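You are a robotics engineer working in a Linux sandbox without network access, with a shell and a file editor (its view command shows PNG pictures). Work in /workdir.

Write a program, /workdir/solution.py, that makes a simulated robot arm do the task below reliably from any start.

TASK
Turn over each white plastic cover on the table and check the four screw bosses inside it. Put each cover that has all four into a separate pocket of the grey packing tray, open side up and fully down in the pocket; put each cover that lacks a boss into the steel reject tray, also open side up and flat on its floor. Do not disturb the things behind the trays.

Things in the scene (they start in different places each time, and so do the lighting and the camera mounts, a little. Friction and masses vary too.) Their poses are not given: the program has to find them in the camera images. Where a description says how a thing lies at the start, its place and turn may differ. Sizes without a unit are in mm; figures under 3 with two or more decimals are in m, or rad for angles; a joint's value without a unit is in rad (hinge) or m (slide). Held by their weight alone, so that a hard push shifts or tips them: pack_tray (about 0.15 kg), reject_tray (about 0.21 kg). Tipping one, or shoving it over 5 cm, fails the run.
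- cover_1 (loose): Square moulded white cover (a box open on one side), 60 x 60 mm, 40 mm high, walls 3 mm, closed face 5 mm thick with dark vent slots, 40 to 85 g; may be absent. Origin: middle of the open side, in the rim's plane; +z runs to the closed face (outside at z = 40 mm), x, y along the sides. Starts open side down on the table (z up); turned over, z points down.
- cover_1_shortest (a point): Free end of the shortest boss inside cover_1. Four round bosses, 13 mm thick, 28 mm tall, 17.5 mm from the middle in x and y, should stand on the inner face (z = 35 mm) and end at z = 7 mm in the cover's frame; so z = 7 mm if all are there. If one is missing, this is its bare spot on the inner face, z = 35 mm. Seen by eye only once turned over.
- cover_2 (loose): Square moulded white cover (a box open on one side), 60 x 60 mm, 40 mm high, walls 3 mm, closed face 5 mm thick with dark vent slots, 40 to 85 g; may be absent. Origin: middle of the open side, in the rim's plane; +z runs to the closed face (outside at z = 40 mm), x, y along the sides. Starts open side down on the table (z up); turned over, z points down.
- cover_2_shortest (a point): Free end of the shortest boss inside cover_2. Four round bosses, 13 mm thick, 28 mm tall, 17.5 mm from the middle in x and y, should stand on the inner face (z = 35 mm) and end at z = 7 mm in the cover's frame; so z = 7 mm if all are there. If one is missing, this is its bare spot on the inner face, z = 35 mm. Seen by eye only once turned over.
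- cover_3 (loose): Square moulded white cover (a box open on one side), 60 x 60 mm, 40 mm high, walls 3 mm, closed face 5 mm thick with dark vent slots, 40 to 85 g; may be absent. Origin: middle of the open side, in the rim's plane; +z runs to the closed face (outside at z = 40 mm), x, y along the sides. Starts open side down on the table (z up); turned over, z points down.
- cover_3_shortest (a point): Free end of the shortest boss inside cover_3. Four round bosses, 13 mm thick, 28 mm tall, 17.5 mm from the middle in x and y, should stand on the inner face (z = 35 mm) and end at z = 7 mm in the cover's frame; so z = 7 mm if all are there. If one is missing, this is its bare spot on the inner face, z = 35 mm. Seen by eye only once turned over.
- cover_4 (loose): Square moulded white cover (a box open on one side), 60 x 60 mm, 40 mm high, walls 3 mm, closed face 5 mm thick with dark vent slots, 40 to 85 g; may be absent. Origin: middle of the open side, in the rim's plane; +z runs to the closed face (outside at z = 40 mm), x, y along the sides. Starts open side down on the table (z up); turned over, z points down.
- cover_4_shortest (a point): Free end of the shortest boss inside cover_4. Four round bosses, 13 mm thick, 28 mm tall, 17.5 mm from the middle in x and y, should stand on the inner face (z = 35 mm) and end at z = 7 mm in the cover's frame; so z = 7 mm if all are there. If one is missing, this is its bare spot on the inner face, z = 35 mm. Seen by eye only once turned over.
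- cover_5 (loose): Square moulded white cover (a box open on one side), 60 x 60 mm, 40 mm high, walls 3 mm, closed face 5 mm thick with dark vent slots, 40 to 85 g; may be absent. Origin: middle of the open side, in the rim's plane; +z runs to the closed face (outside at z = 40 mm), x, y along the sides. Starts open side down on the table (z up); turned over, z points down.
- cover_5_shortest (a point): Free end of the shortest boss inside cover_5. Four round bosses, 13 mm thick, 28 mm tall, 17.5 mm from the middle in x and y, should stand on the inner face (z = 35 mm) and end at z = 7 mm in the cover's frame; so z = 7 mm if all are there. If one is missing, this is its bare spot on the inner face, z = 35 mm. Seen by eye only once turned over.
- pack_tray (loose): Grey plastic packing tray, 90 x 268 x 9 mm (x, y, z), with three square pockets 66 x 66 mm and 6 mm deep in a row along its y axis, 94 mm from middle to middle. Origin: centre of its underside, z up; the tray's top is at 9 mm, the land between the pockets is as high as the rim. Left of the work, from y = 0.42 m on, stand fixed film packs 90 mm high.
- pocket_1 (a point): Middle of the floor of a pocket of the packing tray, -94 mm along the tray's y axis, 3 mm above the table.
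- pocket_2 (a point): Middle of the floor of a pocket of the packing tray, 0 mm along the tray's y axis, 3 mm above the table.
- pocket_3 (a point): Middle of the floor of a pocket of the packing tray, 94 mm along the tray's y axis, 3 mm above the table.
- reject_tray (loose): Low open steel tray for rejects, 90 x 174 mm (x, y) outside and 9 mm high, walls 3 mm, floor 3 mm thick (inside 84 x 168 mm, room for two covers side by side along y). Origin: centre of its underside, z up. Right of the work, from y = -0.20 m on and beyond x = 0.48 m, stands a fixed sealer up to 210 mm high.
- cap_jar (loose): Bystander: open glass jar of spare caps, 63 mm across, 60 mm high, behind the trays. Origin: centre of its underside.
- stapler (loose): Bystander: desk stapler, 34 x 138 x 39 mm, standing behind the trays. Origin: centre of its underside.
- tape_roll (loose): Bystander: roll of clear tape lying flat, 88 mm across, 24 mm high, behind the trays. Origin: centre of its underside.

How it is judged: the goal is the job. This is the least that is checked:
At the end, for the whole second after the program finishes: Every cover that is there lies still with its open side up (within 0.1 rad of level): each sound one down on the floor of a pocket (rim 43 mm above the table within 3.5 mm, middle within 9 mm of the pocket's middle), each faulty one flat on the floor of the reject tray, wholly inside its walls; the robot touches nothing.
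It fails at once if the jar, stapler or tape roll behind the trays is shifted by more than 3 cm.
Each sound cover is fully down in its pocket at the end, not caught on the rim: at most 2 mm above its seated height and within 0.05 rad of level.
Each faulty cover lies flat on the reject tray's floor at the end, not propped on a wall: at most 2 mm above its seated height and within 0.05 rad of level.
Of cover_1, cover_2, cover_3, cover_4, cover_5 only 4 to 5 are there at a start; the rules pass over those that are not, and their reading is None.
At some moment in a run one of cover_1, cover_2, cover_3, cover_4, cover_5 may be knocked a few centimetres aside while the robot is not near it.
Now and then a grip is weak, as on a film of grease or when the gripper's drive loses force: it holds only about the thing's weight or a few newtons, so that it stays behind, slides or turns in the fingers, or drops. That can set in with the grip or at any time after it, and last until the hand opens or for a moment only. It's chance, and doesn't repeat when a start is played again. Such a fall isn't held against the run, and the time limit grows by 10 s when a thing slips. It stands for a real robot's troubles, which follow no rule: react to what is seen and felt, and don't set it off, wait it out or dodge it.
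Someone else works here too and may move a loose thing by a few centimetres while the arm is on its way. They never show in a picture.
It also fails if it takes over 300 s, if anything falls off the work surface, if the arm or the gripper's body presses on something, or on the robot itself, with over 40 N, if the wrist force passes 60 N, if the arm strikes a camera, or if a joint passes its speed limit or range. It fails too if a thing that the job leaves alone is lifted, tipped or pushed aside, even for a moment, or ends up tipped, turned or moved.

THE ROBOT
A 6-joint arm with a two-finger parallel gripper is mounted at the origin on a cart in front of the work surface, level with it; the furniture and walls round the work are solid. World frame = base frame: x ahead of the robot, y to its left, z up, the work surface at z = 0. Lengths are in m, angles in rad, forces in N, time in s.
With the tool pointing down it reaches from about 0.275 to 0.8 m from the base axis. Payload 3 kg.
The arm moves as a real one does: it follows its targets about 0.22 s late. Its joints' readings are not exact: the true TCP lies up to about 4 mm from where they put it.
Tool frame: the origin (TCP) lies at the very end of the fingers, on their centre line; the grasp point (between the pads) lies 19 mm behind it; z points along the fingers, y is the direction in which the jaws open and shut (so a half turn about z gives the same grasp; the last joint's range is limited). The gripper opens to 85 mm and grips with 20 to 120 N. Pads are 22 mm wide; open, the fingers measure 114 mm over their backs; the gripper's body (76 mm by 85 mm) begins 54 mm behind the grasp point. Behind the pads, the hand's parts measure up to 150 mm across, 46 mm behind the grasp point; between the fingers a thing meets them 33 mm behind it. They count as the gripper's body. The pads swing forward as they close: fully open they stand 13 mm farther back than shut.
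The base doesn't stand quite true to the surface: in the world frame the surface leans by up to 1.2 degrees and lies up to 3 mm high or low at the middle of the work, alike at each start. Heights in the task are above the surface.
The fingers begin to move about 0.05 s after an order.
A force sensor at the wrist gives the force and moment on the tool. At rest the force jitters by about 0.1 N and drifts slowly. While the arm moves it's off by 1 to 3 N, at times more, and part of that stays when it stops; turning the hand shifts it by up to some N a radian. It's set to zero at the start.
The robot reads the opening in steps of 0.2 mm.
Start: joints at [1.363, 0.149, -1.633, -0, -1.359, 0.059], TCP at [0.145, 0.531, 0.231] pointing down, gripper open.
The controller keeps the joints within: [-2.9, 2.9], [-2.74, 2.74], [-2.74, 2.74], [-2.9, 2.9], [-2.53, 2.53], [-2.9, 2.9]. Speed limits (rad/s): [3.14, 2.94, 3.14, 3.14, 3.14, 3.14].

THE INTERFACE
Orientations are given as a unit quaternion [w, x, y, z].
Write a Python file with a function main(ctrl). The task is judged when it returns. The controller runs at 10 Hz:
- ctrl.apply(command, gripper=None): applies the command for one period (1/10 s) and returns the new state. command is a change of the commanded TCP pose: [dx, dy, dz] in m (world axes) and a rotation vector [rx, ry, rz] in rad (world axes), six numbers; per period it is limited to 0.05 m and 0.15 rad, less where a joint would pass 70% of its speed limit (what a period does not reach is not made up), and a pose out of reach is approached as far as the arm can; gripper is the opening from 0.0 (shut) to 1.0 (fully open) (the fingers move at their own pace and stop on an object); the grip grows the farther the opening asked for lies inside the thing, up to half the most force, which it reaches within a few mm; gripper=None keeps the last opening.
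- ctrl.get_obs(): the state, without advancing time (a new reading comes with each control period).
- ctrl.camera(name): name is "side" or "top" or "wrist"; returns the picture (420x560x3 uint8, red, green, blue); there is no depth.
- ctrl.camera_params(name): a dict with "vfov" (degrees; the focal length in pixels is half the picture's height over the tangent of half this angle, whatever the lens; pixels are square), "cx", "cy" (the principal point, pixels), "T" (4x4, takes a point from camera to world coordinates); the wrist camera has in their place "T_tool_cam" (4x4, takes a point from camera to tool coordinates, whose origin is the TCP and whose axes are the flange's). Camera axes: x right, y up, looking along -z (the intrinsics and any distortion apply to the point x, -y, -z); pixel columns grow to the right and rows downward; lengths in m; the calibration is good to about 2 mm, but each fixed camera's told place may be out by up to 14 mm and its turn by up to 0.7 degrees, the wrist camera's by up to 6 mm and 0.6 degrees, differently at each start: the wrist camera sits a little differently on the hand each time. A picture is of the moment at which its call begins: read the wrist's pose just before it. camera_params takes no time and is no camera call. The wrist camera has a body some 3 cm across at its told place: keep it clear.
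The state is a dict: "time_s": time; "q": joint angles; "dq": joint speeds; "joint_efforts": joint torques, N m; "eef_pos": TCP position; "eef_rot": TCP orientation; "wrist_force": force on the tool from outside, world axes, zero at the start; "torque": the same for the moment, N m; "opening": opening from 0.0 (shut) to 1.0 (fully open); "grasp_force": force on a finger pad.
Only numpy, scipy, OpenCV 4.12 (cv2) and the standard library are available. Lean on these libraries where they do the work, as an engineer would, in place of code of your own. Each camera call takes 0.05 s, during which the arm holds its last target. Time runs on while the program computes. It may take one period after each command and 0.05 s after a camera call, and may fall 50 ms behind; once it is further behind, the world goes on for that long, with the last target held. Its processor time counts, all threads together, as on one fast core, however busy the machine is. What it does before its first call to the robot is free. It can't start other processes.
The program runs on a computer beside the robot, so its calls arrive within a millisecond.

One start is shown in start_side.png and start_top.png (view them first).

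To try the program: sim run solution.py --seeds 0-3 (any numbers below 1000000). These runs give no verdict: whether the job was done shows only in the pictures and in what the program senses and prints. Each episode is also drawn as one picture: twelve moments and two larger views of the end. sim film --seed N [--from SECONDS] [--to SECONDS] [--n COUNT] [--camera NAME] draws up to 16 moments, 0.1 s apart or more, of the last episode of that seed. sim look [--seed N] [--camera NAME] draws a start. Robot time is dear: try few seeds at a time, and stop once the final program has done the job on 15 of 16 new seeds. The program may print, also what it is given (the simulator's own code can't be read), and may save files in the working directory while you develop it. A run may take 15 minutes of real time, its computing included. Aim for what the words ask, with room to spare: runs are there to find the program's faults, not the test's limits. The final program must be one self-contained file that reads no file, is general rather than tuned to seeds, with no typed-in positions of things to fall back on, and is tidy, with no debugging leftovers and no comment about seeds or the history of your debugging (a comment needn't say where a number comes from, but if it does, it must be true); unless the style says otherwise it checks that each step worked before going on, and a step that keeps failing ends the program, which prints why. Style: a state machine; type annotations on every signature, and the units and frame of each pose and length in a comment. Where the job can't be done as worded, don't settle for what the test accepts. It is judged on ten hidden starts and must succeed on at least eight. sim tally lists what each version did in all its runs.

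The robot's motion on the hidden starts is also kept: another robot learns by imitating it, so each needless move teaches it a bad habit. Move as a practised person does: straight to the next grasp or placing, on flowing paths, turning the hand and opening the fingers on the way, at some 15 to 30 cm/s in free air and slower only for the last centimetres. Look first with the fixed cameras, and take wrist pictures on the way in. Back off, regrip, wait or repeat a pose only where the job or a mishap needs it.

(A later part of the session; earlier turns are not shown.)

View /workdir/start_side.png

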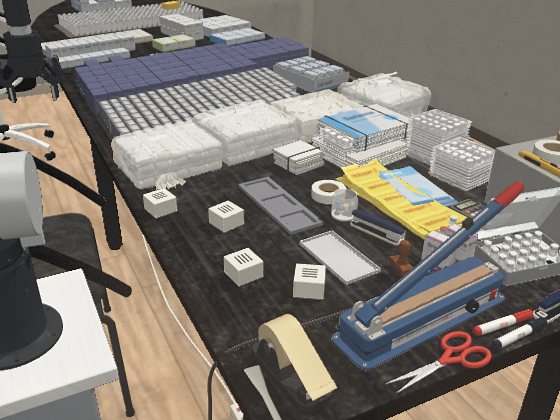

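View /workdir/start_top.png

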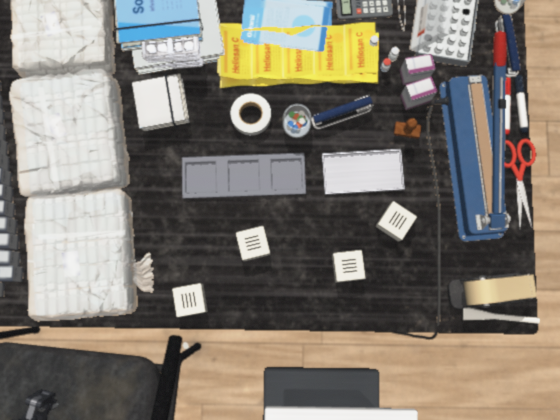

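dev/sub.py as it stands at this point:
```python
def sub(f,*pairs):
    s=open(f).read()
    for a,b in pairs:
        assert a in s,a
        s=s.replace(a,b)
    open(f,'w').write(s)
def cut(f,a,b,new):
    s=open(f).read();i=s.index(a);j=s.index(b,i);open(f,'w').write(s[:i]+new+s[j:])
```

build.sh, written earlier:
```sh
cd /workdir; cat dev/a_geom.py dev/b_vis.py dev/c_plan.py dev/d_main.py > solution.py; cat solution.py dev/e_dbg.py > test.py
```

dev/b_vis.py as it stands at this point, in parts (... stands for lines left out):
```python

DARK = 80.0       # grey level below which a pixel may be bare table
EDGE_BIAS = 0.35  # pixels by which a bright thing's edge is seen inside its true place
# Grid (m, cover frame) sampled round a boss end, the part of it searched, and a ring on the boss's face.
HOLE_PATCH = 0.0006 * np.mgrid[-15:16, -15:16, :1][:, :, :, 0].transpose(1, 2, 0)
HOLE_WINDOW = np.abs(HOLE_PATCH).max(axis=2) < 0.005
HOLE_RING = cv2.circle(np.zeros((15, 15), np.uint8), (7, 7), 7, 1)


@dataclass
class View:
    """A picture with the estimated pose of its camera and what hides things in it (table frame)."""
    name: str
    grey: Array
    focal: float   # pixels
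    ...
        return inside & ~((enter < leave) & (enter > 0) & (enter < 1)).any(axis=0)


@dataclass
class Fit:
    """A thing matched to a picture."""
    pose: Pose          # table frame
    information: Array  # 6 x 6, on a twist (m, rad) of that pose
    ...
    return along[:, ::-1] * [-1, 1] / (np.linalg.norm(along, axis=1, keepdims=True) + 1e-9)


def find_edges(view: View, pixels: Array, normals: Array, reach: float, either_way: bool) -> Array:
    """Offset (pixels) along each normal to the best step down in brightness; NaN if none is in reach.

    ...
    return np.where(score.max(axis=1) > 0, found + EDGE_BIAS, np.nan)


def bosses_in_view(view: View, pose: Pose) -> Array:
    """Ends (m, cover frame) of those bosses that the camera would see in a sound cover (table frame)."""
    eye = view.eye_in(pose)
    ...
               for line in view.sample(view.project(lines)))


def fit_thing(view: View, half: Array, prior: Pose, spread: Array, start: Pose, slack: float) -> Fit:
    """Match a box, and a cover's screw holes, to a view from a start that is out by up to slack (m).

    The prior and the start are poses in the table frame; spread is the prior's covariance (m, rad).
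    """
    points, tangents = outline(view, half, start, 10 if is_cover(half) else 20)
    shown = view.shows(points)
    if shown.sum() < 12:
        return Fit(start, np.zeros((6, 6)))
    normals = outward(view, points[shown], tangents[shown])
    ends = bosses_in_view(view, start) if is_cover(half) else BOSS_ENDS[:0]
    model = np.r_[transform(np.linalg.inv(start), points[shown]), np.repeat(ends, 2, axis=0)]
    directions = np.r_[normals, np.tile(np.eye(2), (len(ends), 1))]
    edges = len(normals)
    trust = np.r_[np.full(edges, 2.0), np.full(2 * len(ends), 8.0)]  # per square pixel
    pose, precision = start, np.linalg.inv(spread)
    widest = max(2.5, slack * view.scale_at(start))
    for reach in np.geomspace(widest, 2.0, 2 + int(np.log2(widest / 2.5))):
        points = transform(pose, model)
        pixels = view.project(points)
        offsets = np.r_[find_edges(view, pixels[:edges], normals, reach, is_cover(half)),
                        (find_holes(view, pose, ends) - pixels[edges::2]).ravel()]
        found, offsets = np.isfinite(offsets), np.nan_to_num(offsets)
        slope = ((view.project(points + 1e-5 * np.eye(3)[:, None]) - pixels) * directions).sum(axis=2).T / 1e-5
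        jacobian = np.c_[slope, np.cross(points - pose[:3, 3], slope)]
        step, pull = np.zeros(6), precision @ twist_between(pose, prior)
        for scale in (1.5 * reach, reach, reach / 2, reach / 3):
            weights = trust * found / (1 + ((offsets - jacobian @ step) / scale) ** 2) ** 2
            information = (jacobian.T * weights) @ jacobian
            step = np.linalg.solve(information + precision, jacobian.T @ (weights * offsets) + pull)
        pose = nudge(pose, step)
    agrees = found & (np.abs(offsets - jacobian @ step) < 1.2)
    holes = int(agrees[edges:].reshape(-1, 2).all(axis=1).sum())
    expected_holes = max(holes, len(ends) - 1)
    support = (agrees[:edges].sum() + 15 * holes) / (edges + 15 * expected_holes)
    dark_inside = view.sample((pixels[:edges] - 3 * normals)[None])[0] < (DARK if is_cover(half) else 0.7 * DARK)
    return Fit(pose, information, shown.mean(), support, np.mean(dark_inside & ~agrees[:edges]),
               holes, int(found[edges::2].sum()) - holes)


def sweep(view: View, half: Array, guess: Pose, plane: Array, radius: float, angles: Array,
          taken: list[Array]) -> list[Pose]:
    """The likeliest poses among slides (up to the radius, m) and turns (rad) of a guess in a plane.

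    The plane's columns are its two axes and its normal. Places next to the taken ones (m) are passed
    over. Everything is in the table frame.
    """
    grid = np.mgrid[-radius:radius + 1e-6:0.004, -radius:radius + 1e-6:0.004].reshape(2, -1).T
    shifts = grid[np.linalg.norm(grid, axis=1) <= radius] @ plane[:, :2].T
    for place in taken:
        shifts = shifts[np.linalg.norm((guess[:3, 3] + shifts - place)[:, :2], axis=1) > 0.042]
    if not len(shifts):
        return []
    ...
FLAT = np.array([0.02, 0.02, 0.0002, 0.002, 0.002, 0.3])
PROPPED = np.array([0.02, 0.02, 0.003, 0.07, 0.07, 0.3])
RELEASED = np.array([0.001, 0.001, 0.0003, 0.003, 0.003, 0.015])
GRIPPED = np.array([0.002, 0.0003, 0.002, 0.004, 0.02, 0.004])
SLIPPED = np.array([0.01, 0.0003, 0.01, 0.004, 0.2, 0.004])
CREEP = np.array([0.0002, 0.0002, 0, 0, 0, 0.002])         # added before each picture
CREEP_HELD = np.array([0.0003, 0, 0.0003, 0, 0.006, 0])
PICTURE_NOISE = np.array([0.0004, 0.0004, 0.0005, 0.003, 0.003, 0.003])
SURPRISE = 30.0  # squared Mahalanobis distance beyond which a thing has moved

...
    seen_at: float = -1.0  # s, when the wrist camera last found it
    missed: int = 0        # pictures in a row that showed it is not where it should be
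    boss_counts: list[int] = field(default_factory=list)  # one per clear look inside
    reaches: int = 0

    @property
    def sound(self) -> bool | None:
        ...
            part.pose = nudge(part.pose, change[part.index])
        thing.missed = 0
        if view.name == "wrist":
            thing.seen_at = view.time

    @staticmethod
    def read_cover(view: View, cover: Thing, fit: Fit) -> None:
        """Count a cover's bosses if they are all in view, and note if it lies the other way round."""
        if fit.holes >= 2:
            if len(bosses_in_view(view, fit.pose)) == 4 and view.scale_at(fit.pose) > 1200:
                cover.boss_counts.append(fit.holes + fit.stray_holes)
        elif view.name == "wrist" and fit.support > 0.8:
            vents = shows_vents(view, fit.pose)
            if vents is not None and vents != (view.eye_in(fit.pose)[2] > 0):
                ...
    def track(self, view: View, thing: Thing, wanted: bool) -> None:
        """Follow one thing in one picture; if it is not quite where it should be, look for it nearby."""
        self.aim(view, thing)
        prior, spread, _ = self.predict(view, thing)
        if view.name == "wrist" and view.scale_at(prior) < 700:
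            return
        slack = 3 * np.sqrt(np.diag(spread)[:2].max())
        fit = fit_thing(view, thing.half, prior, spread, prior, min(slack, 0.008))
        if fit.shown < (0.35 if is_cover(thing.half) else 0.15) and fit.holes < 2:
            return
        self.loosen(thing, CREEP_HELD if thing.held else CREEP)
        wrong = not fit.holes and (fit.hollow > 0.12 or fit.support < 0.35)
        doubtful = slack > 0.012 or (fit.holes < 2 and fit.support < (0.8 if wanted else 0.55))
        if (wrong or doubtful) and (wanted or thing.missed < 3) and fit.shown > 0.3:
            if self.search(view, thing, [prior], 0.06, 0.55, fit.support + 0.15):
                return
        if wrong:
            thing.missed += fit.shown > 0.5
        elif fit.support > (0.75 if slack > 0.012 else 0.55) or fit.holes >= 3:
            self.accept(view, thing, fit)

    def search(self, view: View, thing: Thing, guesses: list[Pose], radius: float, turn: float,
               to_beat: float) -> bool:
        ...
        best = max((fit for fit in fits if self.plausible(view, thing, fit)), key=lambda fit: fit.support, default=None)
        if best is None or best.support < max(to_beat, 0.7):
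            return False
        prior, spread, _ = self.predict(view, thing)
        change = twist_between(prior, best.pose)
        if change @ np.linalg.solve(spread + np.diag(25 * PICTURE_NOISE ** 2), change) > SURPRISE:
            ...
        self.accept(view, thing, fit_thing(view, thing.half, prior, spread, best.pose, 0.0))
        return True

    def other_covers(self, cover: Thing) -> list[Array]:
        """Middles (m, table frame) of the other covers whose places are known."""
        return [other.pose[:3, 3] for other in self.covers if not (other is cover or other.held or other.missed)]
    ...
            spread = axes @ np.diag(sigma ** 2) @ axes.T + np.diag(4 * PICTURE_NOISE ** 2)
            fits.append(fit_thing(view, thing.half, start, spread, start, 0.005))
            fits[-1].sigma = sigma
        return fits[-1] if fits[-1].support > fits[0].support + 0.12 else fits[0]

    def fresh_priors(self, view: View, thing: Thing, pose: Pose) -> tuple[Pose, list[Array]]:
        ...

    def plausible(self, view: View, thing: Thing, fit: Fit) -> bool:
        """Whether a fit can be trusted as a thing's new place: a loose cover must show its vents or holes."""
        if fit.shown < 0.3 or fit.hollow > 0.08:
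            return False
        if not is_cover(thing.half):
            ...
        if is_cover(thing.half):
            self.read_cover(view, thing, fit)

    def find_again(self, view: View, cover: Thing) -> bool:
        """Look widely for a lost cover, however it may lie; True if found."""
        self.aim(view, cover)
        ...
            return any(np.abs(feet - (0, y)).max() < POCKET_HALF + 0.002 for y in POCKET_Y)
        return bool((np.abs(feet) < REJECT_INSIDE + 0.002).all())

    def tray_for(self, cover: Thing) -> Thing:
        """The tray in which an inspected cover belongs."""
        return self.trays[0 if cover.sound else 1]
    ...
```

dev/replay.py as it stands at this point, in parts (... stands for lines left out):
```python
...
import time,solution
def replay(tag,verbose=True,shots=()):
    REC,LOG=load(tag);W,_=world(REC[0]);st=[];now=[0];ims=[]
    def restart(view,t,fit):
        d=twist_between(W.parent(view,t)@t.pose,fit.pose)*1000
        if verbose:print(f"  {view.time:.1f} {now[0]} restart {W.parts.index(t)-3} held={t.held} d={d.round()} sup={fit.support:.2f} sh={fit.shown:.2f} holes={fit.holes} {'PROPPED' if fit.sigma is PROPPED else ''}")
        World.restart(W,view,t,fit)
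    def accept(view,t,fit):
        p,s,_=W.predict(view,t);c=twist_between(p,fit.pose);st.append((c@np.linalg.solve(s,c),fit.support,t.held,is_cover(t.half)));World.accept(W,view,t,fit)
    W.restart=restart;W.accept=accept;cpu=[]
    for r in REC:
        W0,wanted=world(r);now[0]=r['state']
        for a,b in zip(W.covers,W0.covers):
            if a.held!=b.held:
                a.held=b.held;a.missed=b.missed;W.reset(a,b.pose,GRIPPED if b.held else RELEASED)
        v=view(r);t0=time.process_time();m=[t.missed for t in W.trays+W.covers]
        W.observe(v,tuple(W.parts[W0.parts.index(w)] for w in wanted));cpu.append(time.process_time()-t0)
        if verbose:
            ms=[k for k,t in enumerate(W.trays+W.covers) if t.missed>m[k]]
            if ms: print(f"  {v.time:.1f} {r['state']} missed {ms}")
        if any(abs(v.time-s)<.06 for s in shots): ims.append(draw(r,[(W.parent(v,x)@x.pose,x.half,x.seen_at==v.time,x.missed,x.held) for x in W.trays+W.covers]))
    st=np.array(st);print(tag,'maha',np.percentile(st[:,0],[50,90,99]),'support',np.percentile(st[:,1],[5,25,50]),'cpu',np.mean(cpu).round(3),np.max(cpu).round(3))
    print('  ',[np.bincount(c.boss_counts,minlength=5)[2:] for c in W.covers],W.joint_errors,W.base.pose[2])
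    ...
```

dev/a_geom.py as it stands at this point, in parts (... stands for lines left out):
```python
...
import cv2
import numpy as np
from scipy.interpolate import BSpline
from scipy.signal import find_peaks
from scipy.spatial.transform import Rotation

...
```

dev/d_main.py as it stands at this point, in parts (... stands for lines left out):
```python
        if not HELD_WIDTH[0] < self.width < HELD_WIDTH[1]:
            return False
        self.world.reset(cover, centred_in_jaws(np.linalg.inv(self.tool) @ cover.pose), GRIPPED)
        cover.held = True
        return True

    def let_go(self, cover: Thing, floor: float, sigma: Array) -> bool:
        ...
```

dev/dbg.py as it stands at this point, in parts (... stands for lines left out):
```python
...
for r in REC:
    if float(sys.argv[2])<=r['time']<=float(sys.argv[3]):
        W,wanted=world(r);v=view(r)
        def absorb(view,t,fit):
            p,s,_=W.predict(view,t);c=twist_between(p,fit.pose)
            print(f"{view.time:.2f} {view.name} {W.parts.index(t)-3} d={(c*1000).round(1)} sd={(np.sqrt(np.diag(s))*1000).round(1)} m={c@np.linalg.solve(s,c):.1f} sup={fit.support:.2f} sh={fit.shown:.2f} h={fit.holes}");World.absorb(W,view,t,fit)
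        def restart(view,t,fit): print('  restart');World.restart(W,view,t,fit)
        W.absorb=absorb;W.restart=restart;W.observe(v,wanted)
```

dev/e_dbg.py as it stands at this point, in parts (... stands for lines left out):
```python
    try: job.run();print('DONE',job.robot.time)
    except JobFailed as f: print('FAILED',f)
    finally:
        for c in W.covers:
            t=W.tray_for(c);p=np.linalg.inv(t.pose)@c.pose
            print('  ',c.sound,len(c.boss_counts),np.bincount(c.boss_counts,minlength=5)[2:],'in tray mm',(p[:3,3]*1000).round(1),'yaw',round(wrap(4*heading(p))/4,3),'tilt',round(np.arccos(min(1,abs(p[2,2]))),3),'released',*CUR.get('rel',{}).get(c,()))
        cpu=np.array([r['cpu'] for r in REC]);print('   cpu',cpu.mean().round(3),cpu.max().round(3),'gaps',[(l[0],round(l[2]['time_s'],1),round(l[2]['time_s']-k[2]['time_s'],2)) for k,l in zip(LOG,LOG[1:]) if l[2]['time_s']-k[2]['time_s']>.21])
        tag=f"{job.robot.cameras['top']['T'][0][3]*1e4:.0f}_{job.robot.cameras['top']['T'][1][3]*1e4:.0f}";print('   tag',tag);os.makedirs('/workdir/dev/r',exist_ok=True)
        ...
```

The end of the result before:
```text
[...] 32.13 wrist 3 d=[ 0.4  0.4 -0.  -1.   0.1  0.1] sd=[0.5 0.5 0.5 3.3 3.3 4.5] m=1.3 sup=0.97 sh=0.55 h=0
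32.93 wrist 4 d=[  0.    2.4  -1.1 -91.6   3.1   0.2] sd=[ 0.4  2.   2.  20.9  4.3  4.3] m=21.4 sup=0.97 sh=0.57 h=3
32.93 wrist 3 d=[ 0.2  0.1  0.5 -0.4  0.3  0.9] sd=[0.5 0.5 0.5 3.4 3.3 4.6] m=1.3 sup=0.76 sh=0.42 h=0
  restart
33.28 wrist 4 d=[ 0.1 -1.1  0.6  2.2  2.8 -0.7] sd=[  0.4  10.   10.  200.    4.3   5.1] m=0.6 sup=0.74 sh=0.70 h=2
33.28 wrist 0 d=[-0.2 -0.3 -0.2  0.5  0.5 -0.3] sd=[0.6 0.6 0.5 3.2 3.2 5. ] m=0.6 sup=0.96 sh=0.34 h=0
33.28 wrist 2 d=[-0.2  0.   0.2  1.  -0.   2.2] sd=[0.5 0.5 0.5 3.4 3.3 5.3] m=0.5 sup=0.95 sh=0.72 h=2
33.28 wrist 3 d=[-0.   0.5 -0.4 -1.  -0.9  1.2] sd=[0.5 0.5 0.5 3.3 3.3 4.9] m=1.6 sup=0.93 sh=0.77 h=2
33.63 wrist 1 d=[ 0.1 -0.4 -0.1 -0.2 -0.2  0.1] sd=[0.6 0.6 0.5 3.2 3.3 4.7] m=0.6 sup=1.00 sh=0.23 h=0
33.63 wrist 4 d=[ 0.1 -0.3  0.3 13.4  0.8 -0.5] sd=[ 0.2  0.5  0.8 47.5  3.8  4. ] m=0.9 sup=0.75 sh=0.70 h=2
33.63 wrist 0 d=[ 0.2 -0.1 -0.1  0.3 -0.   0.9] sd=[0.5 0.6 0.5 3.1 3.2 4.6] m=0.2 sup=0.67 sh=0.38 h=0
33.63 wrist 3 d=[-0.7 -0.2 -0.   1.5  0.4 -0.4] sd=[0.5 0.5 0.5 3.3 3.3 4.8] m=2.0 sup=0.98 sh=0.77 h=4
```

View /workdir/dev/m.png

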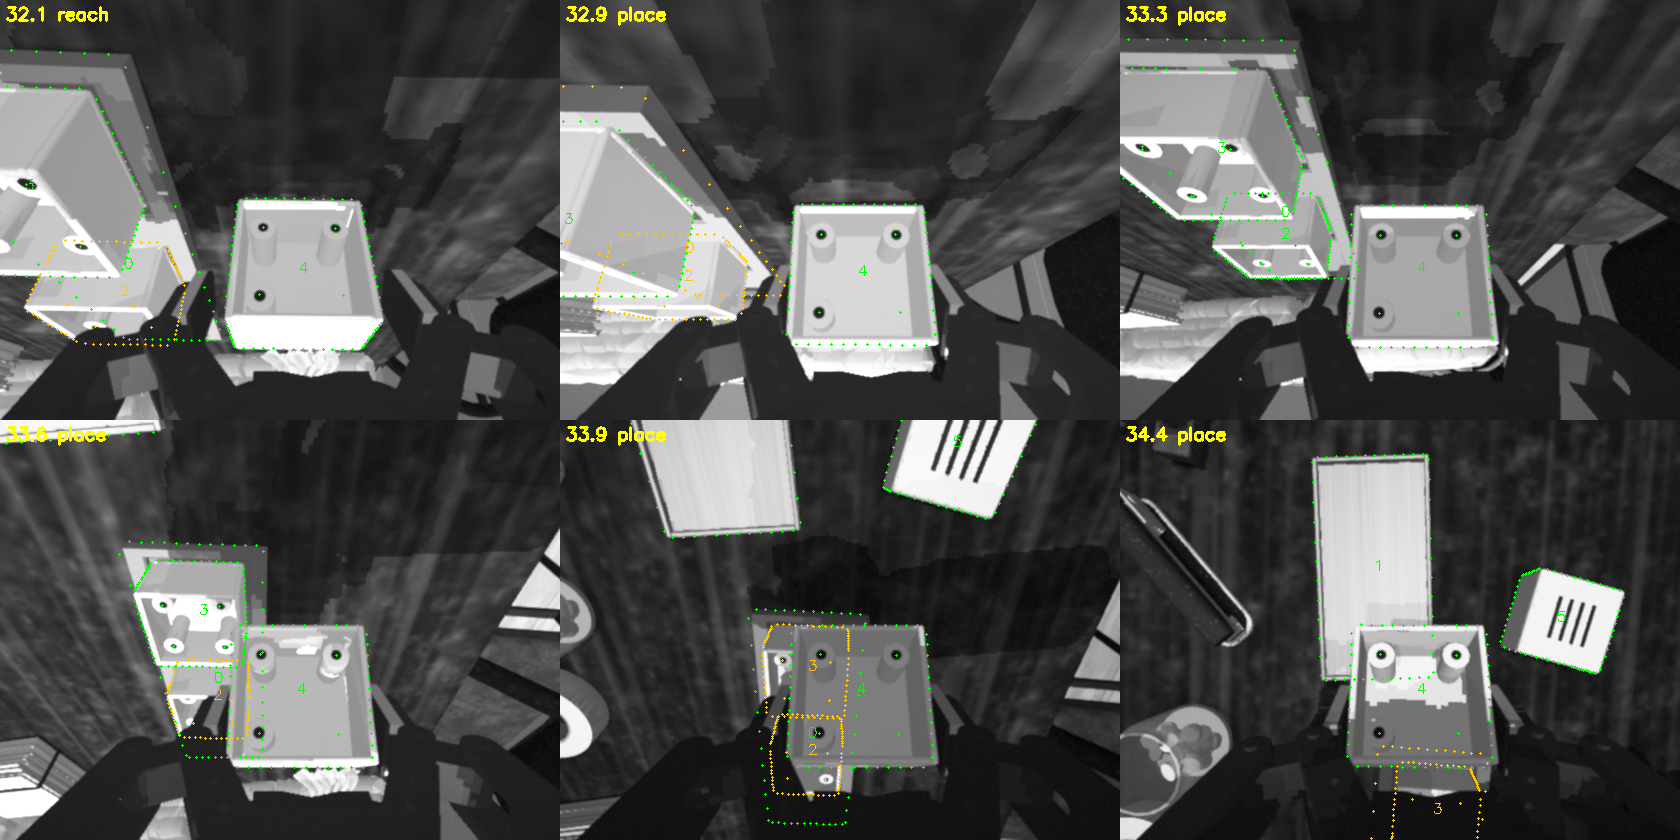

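```bash
cd /workdir; python3 - <<'E'
import sys;sys.path.insert(0,'dev')
from sub import *
f='dev/b_vis.py'
cut(f,"def find_edges","def bosses_in_view",'''def find_edges(view: View, pixels: Array, normals: Array, reach: float, kind: str) -> Array:
    """Offset (pixels) along each normal to the best step in brightness; NaN if none is in reach.

    A "tray" edge steps down, best to something dark; a "cover" edge may also step up between two bright
    areas; a "crease" steps either way, and is best near where it is expected.
    """
    if not len(pixels):
        return np.zeros(0)
    steps = np.arange(-np.ceil(reach) - 3, np.ceil(reach) + 3.1, 0.5)
    profile = view.sample(pixels[:, None] + steps[:, None] * normals[:, None])
    fall, outside, offsets = profile[:, 4:-8] - profile[:, 8:-4], profile[:, 12:], steps[6:-6]
    if kind == "crease":
        fall = np.abs(fall)
        merit, least, bias = np.minimum(fall, 30) * np.exp(-(offsets / reach) ** 2), 6, 0.0
    else:
        fall = np.where((profile[:, :-12] > DARK) & (kind == "cover"), np.abs(fall), fall)
        merit, least, bias = fall / (outside + 10) ** 2, 10, EDGE_BIAS
    peak = (fall[:, 1:-1] >= fall[:, :-2]) & (fall[:, 1:-1] > fall[:, 2:]) & (fall[:, 1:-1] > least)
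    score = np.nan_to_num(peak * merit[:, 1:-1])
    rows, best = np.arange(len(pixels)), score.argmax(axis=1) + 1
    before, at, after = (fall[rows, best + k] for k in (-1, 0, 1))
    found = offsets[best] + 0.25 * (before - after) / np.minimum(before - 2 * at + after, -1e-6)
    return np.where(score.max(axis=1) > 0, found + bias, np.nan)


def creases_in_view(view: View, pose: Pose) -> tuple[Array, Array]:
    """Visible points and tangents (m, table frame) where a cover's walls meet its inner face."""
    eye = view.eye_in(pose)
    if eye[2] > -0.04 or view.scale_at(pose) < 800:
        return np.zeros((2, 0, 3))
    depths = np.r_[-COVER_HALF[2], np.linspace(BOSS_ENDS[0, 2], 0.008, 4)]
    sight = CREASES[:, None] + (eye - CREASES)[:, None] * ((depths - CREASES[0, 2]) / (eye[2] - CREASES[0, 2]))[:, None]
    through_rim = np.abs(sight[:, 0, :2]).max(axis=1) < 0.025
    past_bosses = np.linalg.norm(sight[:, 1:, None, :2] - BOSS_ENDS[:, :2], axis=3).min(axis=(1, 2)) > 0.008
    seen = through_rim & past_bosses & view.shows(transform(pose, CREASES))
    return transform(pose, CREASES[seen]), CREASE_TANGENTS[seen] @ pose[:3, :3].T


''')
cut(f,"def fit_thing","def sweep",'''def fit_thing(view: View, half: Array, prior: Pose, spread: Array, start: Pose, slack: float) -> Fit:
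    """Match a box, and what shows inside a cover, to a view from a start that is out by up to slack (m).

    The prior and the start are poses in the table frame; spread is the prior's covariance (m, rad).
    A seventh unknown takes up an even error in the outline, which would otherwise pass for distance.
    """
    cover = is_cover(half)
    points, tangents = outline(view, half, start, 10 if cover else 20)
    shown = view.shows(points)
    if shown.sum() < 12:
        return Fit(start, np.zeros((6, 6)))
    points, tangents = points[shown], tangents[shown]
    creases, crease_tangents = creases_in_view(view, start) if cover else np.zeros((2, 0, 3))
    ends = bosses_in_view(view, start) if cover else BOSS_ENDS[:0]
    model = np.r_[transform(np.linalg.inv(start), np.r_[points, creases]), np.repeat(ends, 2, axis=0)]
    edges, lines = len(points), len(points) + len(creases)
    normals = np.r_[outward(view, np.r_[points, creases], np.r_[tangents, crease_tangents]),
                    np.tile(np.eye(2), (len(ends), 1))]
    trust = np.where(np.arange(len(model)) < lines, 2.0, 8.0)  # per square pixel
    pose, precision = start, block_diag(np.linalg.inv(spread), 1 / 0.3 ** 2)
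    widest = max(2.5, slack * view.scale_at(start))
    for reach in np.geomspace(widest, 2.0, 2 + int(np.log2(widest / 2.5))):
        points = transform(pose, model)
        pixels = view.project(points)
        offsets = np.r_[find_edges(view, pixels[:edges], normals[:edges], reach, "cover" if cover else "tray"),
                        find_edges(view, pixels[edges:lines], normals[edges:lines], reach, "crease"),
                        (find_holes(view, pose, ends) - pixels[lines::2]).ravel()]
        if not cover:  # a tray's side may be as dark as the table, and then its top edge is what shows
            tops = transform(pose, np.c_[model[:, :2], np.full(edges, half[2])])
            top_offsets = find_edges(view, view.project(tops), normals, reach, "tray")
            use = np.nan_to_num(np.abs(top_offsets), nan=np.inf) < np.nan_to_num(np.abs(offsets), nan=np.inf)
            points[use], pixels[use], offsets[use] = tops[use], view.project(tops[use]), top_offsets[use]
        found, offsets = np.isfinite(offsets), np.nan_to_num(offsets)
        slope = ((view.project(points + 1e-5 * np.eye(3)[:, None]) - pixels) * normals).sum(axis=2).T / 1e-5
        jacobian = np.c_[slope, np.cross(points - pose[:3, 3], slope), np.arange(len(model)) < edges]
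        step, pull = np.zeros(7), precision @ np.r_[twist_between(pose, prior), 0]
        for scale in (1.5 * reach, reach, reach / 2, reach / 3):
            weights = trust * found / (1 + ((offsets - jacobian @ step) / scale) ** 2) ** 2
            normal = (jacobian.T * weights) @ jacobian
            step = np.linalg.solve(normal + precision, jacobian.T @ (weights * offsets) + pull)
        pose = nudge(pose, step[:6])
    information = normal[:6, :6] - np.outer(normal[6, :6], normal[6, :6]) / (normal + precision)[6, 6]
    agrees = found & (np.abs(offsets - jacobian @ step) < 1.2)
    holes = int(agrees[lines:].reshape(-1, 2).all(axis=1).sum())
    expected = edges + found[edges:lines].sum() + HOLE_WORTH * max(holes, len(ends) - 1)
    dark_inside = view.sample((pixels[:edges] - 3 * normals[:edges])[None])[0] < (DARK if cover else 0.7 * DARK)
    return Fit(pose, information, shown.mean(), (agrees[:lines].sum() + HOLE_WORTH * holes) / expected,
               np.mean(dark_inside & ~agrees[:edges]), holes, int(found[lines::2].sum()) - holes)


''')
sub(f,("HOLE_RING =","HOLE_WORTH = 12   # outline points that one screw hole counts for\nHOLE_RING ="),
("np.mgrid[-15:16, -15:16, :1][:, :, :, 0].transpose(1, 2, 0)","np.mgrid[-15:16, -15:16, :1][:, :, :, 0].transpose(1, 2, 0)"),
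("\n\n@dataclass\nclass View","""# Points (m, cover frame) between the bosses where the walls meet the inner face, and the lines' directions.
CREASE_TANGENTS = np.repeat([[1.0, 0, 0], [0, 1, 0], [-1, 0, 0], [0, -1, 0]], 7, axis=0)
CREASES = (np.cross(CREASE_TANGENTS, [0, 0, 0.027]) + [0, 0, 0.015]
           + CREASE_TANGENTS * np.tile(np.linspace(-0.009, 0.009, 7), 4)[:, None])


@dataclass
class View"""),
("GRIPPED = np.array([0.002, 0.0003, 0.002, 0.004, 0.02, 0.004])","GRIPPED = np.array([0.0015, 0.0003, 0.0015, 0.004, 0.01, 0.004])"),
("    reaches: int = 0\n","    propped: bool = False  # found not lying flat\n    reaches: int = 0\n"),
("        self.loosen(thing, CREEP_HELD if thing.held else CREEP)\n","        self.loosen(thing, CREEP_HELD if thing.held else 0.2 * PROPPED * [0.1, 0.1, 1, 1, 1, 0.1] if thing.propped else CREEP)\n"))
s=open(f).read()
s=s.replace("HOLE_WORTH = 12   # outline points that one screw hole counts for\n","").replace("# Grid (m, cover","HOLE_WORTH = 12   # outline points that one screw hole counts for\n# Grid (m, cover")
s=s.replace("0.2 * PROPPED * [0.1, 0.1, 1, 1, 1, 0.1] if","CREEP_PROPPED if").replace("PICTURE_NOISE = ","CREEP_PROPPED = np.array([0.0004, 0.0004, 0.0006, 0.015, 0.015, 0.004])\nPICTURE_NOISE = ")
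open(f,'w').write(s)
cut(f,"        prior, spread, _ = self.predict(view, thing)\n        change = twist_between(prior, best.pose)","    def other_covers",'''        self.adopt(view, thing, best)
        return True

''')
cut(f,"    def restart","    def find_again",'''    def surprising(self, view: View, thing: Thing, fit: Fit) -> bool:
        """Whether a fit lies farther from the filter's prediction than the filter can explain."""
        prior, spread, _ = self.predict(view, thing)
        change = twist_between(prior, fit.pose)
        return bool(change @ np.linalg.solve(spread, change) > SURPRISE)

    def adopt(self, view: View, thing: Thing, fresh: Fit) -> None:
        """Take a thing to be where a fresh fit has it, and to have moved if need be."""
        if self.surprising(view, thing, fresh):
            change = twist_between(self.predict(view, thing)[0], fresh.pose)
            slight = np.abs(change[:3]).max() < 0.006 and np.abs(change[3:]).max() < 0.05
            if slight and not (thing.held or thing.propped or fresh.sigma is PROPPED):
                self.loosen(thing, np.abs(change) * [1, 1, 0, 0, 0, 1])
            else:
                self.restart(view, thing, fresh)
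        prior, spread, _ = self.predict(view, thing)
        self.absorb(view, thing, fit_thing(view, thing.half, prior, spread, fresh.pose, 0.0))

    def restart(self, view: View, thing: Thing, fresh: Fit) -> None:
        """Start a thing's estimate again at a fresh fit; the covers in a tray go with it."""
        start = self.fresh_priors(view, thing, fresh.pose)[0]
        for cover in self.covers if thing in self.trays else ():
            if self.is_in(cover, thing):
                self.reset(cover, start @ np.linalg.inv(thing.pose) @ cover.pose, RELEASED * [3, 3, 1, 1, 1, 2])
        self.reset(thing, np.linalg.inv(self.parent(view, thing)) @ start, fresh.sigma)
        thing.propped = fresh.sigma is PROPPED

''')
sub(f,("            self.accept(view, thing, fit)\n","""            if not self.surprising(view, thing, fit):
                self.absorb(view, thing, fit)
            elif fit.shown > 0.5:
                fresh = self.fit_afresh(view, thing, fit.pose)
                if fresh.support > max(0.75, fit.support - 0.02):
                    self.adopt(view, thing, fresh)
"""),
("            thing.seen_at = view.time\n","            thing.seen_at = view.time\n            if is_cover(thing.half):\n                self.read_cover(view, thing, fit)\n"),
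("elif view.name == \"wrist\" and fit.support > 0.8:","elif fit.support > 0.8:"),
("if (wrong or doubtful) and (wanted or thing.missed < 3) and fit.shown > 0.3:","if (wrong or doubtful) and (wanted or thing.missed < 3) and fit.shown > (0.3 if wanted else 0.5):"),
("        if fit.shown < 0.3 or fit.hollow > 0.08:","        if fit.shown < 0.4 or fit.hollow > 0.08:"),
("        return fits[-1] if fits[-1].support > fits[0].support + 0.12 else fits[0]","""        overhangs = not any(self.within_walls(fits[-1].pose, tray, 0.0) for tray in self.trays)
        return fits[-1] if overhangs and fits[-1].support > fits[0].support + 0.1 else fits[0]"""))
cut(f,"    def is_in","    def tray_for",'''    def within_walls(self, pose: Pose, tray: Thing, tolerance: float) -> bool:
        """Whether a cover (table frame) has its closed face within a pocket's or the reject tray's walls (m)."""
        feet = transform(np.linalg.inv(tray.pose) @ pose, np.c_[SQUARE, np.ones(4)] * COVER_HALF)[:, :2]
        if tray is self.trays[0]:
            return any(np.abs(feet - (0, y)).max() < POCKET_HALF + tolerance for y in POCKET_Y)
        return bool((np.abs(feet) < REJECT_INSIDE + tolerance).all())

    def is_in(self, cover: Thing, tray: Thing) -> bool:
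        """Whether a cover lies open side up and flat on the floor of a pocket or of the reject tray."""
        flat = cover.pose[2, 2] < -np.cos(0.04) and cover.pose[2, 3] < COVER_HALF[2] + TRAY_FLOOR + 0.003
        return not cover.held and flat and self.within_walls(cover.pose, tray, 0.0025)

''')
sub('dev/a_geom.py',("from scipy.signal","from scipy.linalg import block_diag\nfrom scipy.signal"))
sub('dev/d_main.py',("        cover.held = True\n","        cover.held, cover.propped = True, False\n"))
sub('dev/replay.py',("def accept(view,t,fit)","def absorb(view,t,fit)"),("World.accept(","World.absorb("),("W.accept=accept","W.absorb=absorb"))
E
sh dev/build.sh; cd dev; export OPENBLAS_NUM_THREADS=1; cat >> replay.py <<'E'
E
sed -i 's|        if verbose:\n            ms|XX|' replay.py; python3 - <<'E'
from sub import *
sub('replay.py',("        if any(abs(v.time-s)","        for c in W.covers:\n            if c.held and r['state']=='place': H.setdefault(W.covers.index(c),[]).append(round(np.degrees(np.arctan2(c.pose[0,2],c.pose[2,2])),1).item())\n        if any(abs(v.time-s)"),("cpu=[]\n","cpu=[];H={}\n"),("    if ims:","    for k,h in H.items(): print('   pitch',k,h)\n    for c in W.covers:\n        t=W.tray_for(c);print('   ',W.is_in(c,t),((np.linalg.inv(t.pose)@c.pose)[:3,3]*1000).round(1),end='')\n    print()\n    if ims:"),
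("W.reset(a,b.pose,GRIPPED if b.held else RELEASED)","a.propped=False;W.reset(a,b.pose,GRIPPED if b.held else RELEASED)"))
E
for t in 3562_1462 3604_1295 3747_1548 3793_1471 3830_1392 3687_1392 3754_1501; do python3 replay.py $t > $t.txt & done; wait; cat 3*.txt; rm 3*.txt
```

```text
  32.8 place restart 4 held=True d=[  -0.   -0.   -5. -219.   53.    7.] sup=0.96 sh=0.75 holes=3 
3562_1462 maha [0.236 0.88  3.493] support [0.857 0.95  1.   ] cpu 0.02 0.273
   [array([ 0,  0, 20]), array([ 0, 15,  0]), array([ 0,  0, 23]), array([ 0, 24,  0])] [-0.001 -0.001  0.002  0.002 -0.     0.001] [-0.004  0.009  1.    -0.   ]
   pitch 0 [-41.2, -41.2, -41.2, -41.0, -40.9, -40.8, -40.7, -40.5]
   pitch 3 [-40.6, -40.6, -40.7, -40.6, -40.5, -40.5, -40.5, -40.5]
   pitch 2 [-40.3, -27.3, -27.3, -27.7, -27.8, -28.4, -28.5, -28.7]
   pitch 1 [-40.7, -40.6, -40.6, -40.5, -40.4, -40.4, -40.4, -40.3, -40.3]
    True [ 1.9 -0.  17.9]    True [  0.6 -42.2  18.5]    True [  0.9 -94.   17.9]    True [ 0.2 42.1 18.4]
  15.0 stand restart 5 held=True d=[ 1. -2. -8. -0. -2. -2.] sup=1.00 sh=0.63 holes=0 
  21.9 reach restart 4 held=False d=[ 5. 23.  0. -1.  1.  5.] sup=1.00 sh=0.77 holes=0 
  22.2 reach restart 4 held=False d=[10. 43.  0. -0.  1. -2.] sup=1.00 sh=0.58 holes=0 
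  32.1 search restart 3 held=False d=[ -6. -13.   0.  -0.   1.  24.] sup=1.00 sh=0.80 holes=0 
3604_1295 maha [0.23  0.921 2.648] support [0.829 0.952 1.   ] cpu 0.019 0.231
   [array([ 0,  0, 13]), array([ 2, 28,  0]), array([ 0,  0, 16]), array([ 0,  0, 46]), array([ 0, 22,  0])] [-0.002 -0.     0.003  0.002 -0.001  0.003] [-0.003  0.009  1.    -0.   ]
   pitch 0 [-41.1, -41.1, -41.1, -41.0, -40.9, -40.9, -40.6, -40.3]
   pitch 3 [-41.1, -41.1, -41.2, -41.1, -41.1, -41.0, -40.6, -40.3, -35.1, -35.1, -35.3, -35.4, -35.5, -35.3, -35.3, -35.1, -35.0, -34.9, -34.8, -34.7, -34.8, -35.0]
   pitch 1 [-41.4, -41.4, -41.4, -41.2, -41.1, -40.9, -40.7, -40.8]
   pitch 4 [-41.0, -41.0, -41.0, -40.7, -40.7, -40.7, -40.6, -40.4, -40.3, -40.1, -40.0]
   pitch 2 [-41.2, -41.2, -41.2, -41.1, -40.8, -40.8, -40.8, -40.4, -40.2]
    True [ 0.5  2.3 17.7]    True [ 0.1 42.3 18.2]    True [ 0.9 92.9 17.9]    True [ -0.  -93.4  17.8]    True [ -0.1 -41.8  18.2]
  3.7 stand restart 2 held=True d=[  2.  -2.  -4. -62. -79.   3.] sup=1.00 sh=0.72 holes=0 
  9.3 place restart 3 held=False d=[ 17.  -8.   0.   1.  -1. -17.] sup=0.95 sh=0.93 holes=0 
  10.0 place missed [1]
  12.6 reach missed [4]
  19.2 place restart 3 held=True d=[ -0.  -1.  -3. -89.   3.   4.] sup=1.00 sh=0.75 holes=4 
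3687_1392 maha [0.649 2.403 6.341] support [0.817 0.948 1.   ] cpu 0.02 0.208
   [array([ 0, 15,  0]), array([ 0,  2, 28]), array([ 0, 16,  0]), array([ 0,  0, 11])] [-0.003  0.     0.002  0.002 -0.     0.003] [-0.004  0.009  1.     0.   ]
   pitch 0 [-40.9, -40.9, -40.9, -40.8, -40.7, -40.6, -40.4]
   pitch 1 [-40.7, -35.5, -35.5, -35.5, -35.5, -35.5, -35.6, -35.6]
   pitch 2 [-40.6, -40.6, -40.7, -40.7, -40.5, -40.3, -40.1]
   pitch 3 [-41.4, -41.4, -41.4, -41.3, -41.2, -41.0, -40.9]
    True [-0.3 42.5 18.3]    True [  0.6 -93.5  18.1]    True [  0.2 -40.   18.4]    True [-0.4 94.7 18.2]
  39.0 reach restart 4 held=False d=[-0.  7.  0. -3. -2. -6.] sup=0.96 sh=1.00 holes=3 
  51.9 verify restart 4 held=False d=[-13.  -7.   0.   2.   2.   8.] sup=0.75 sh=1.00 holes=3 
  55.7 place restart 4 held=True d=[-0.  1. -4. 39.  3. -3.] sup=0.90 sh=0.70 holes=3 
3747_1548 maha [0.278 0.973 4.124] support [0.839 0.946 1.   ] cpu 0.02 0.173
   [array([ 0,  0, 20]), array([ 0,  2, 23]), array([ 0, 33,  0]), array([ 0, 25,  0])] [-0.001 -0.     0.001  0.002  0.     0.004] [-0.003  0.008  1.    -0.   ]
   pitch 0 [-41.1, -41.1, -41.1, -41.1, -41.2, -41.0, -41.0, -41.1, -41.0]
   pitch 1 [-41.2, -41.3, -41.2, -41.1, -41.0, -40.9, -40.9, -40.8]
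   pitch 2 [-41.0, -40.9, -41.0, -41.0, -40.9, -40.8, -40.7, -40.6, -40.4, -40.3, -40.5, -40.5, -40.5, -40.5, -40.6, -40.6, -37.8, -37.8, -37.7, -40.1, -40.2]
   pitch 3 [-40.7, -40.9, -40.9, -40.9, -40.9, -40.7, -40.6, -40.6]
    True [ 0.3  0.8 17.8]    True [  0.5 -93.7  18. ]    True [ 0.6 44.9 18.4]    True [  1.1 -39.2  18.2]
  44.2 reach restart 5 held=False d=[ -6.  -2.   5. -92. -13. -72.] sup=0.87 sh=0.58 holes=2 PROPPED
  47.1 search restart 4 held=False d=[ 2. -8.  0.  1.  2. -0.] sup=1.00 sh=1.00 holes=3 
3754_1501 maha [0.273 1.077 4.805] support [0.808 0.95  1.   ] cpu 0.022 0.273
   [array([ 0,  0, 16]), array([ 0,  0, 15]), array([ 0, 27,  0]), array([ 0,  1, 15]), array([ 1, 31,  0])] [-0.001 -0.001  0.003  0.002 -0.     0.003] [-0.004  0.009  1.    -0.   ]
   pitch 0 [-47.7, -47.6, -47.5, -47.6, -47.7, -47.6, -47.6]
   pitch 4 [-39.9, -40.1, -40.1, -40.2, -40.2, -40.0, -39.8]
   pitch 3 [-40.3, -40.4, -40.5, -40.5, -40.5, -40.3, -40.1]
   pitch 2 [-40.4, -40.4, -40.4, -40.4, -40.4, -40.3, -40.1]
   pitch 1 [-40.5, -40.3, -40.5, -40.6, -40.7, -40.6, -40.6, -40.4, -40.2, -40.1]
    True [-0.2  1.6 17.8]    True [ 0.  94.2 18. ]    True [  0.7 -40.6  18.4]    True [ -0.6 -90.8  18.5]    True [-0.4 43.2 18.4]
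3793_1471 maha [0.243 1.    3.704] support [0.831 0.949 1.   ] cpu 0.018 0.302
   [array([ 0,  0, 22]), array([ 0,  0, 34]), array([ 0, 14,  0]), array([ 1, 22,  0]), array([ 0,  0, 17])] [-0.    -0.     0.003  0.002 -0.     0.003] [-0.003  0.008  1.    -0.   ]
   pitch 0 [-40.9, -40.9, -40.9, -40.9, -40.8, -40.8, -40.7, -40.7, -40.6]
   pitch 3 [-40.4, -40.4, -40.4, -40.2, -40.2, -40.1, -40.0, -40.0]
   pitch 1 [-41.1, -41.1, -41.1, -41.1, -41.0, -41.0, -40.8, -40.7]
   pitch 4 [-41.0, -41.1, -41.1, -41.1, -41.1, -41.0, -41.0, -40.8, -40.7, -40.6, -40.7, -40.7]
   pitch 2 [-41.0, -40.9, -41.0, -40.8, -40.8, -40.8, -40.7, -40.5, -40.5]
    True [ 0.9  0.9 17.8]    True [  0.7 -92.5  17.9]    True [  0.1 -42.2  18.4]    True [ 0.1 42.  18.3]    True [ 0.3 94.8 18. ]
  10.0 place missed [3]
  10.3 place missed [3]
  11.7 reach missed [1]
  12.1 reach restart 3 held=False d=[-14.  21.  -0.   3.  -0.  -4.] sup=1.00 sh=0.78 holes=0 
  41.6 place restart 5 held=True d=[ -0.  -2.  -4. -77.  12.   7.] sup=0.99 sh=0.75 holes=4 
  42.1 place missed [6]
  42.4 place missed [6]
  43.6 place missed [6]
  44.8 place missed [6]
  46.8 reach missed [6]
  47.1 reach missed [6]
  47.5 reach missed [6]
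  48.1 reach missed [6]
  48.3 reach missed [6]
  55.0 place missed [6]
  61.3 verify missed [6]
  61.8 verify restart 6 held=False d=[-6. 13.  0.  1.  0. -1.] sup=0.86 sh=1.00 holes=3 
3830_1392 maha [0.265 0.969 3.643] support [0.859 0.956 1.   ] cpu 0.021 0.216
   [array([ 0,  0, 23]), array([ 0,  0, 18]), array([ 0, 13,  0]), array([ 0,  0, 21]), array([ 0, 21,  0])] [-0.003 -0.     0.002  0.002  0.     0.003] [-0.004  0.009  1.     0.   ]
   pitch 4 [-40.7, -40.8, -40.8, -40.7, -40.7, -40.6, -40.5, -40.5]
   pitch 0 [-47.8, -47.9, -47.9, -47.9, -47.8, -47.7, -47.7]
   pitch 2 [-40.8, -40.9, -40.9, -40.8, -40.8, -40.6, -40.5]
   pitch 3 [-41.0, -40.8, -40.9, -37.0, -36.8, -36.8, -36.9, -36.9, -37.0, -37.0, -36.9, -36.9, -36.8, -36.7, -36.8]
   pitch 1 [-40.7, -40.7, -40.7, -40.8, -40.8, -40.7, -40.8, -40.8, -40.7, -40.5, -40.6, -40.5, -40.4]
    True [  0.4 -94.1  18.1]    True [ 0.6 92.1 18. ]    True [  0.8 -41.1  18.3]    True [ 0.4  0.5 18.1]    True [-7.  53.5 18.5]
```

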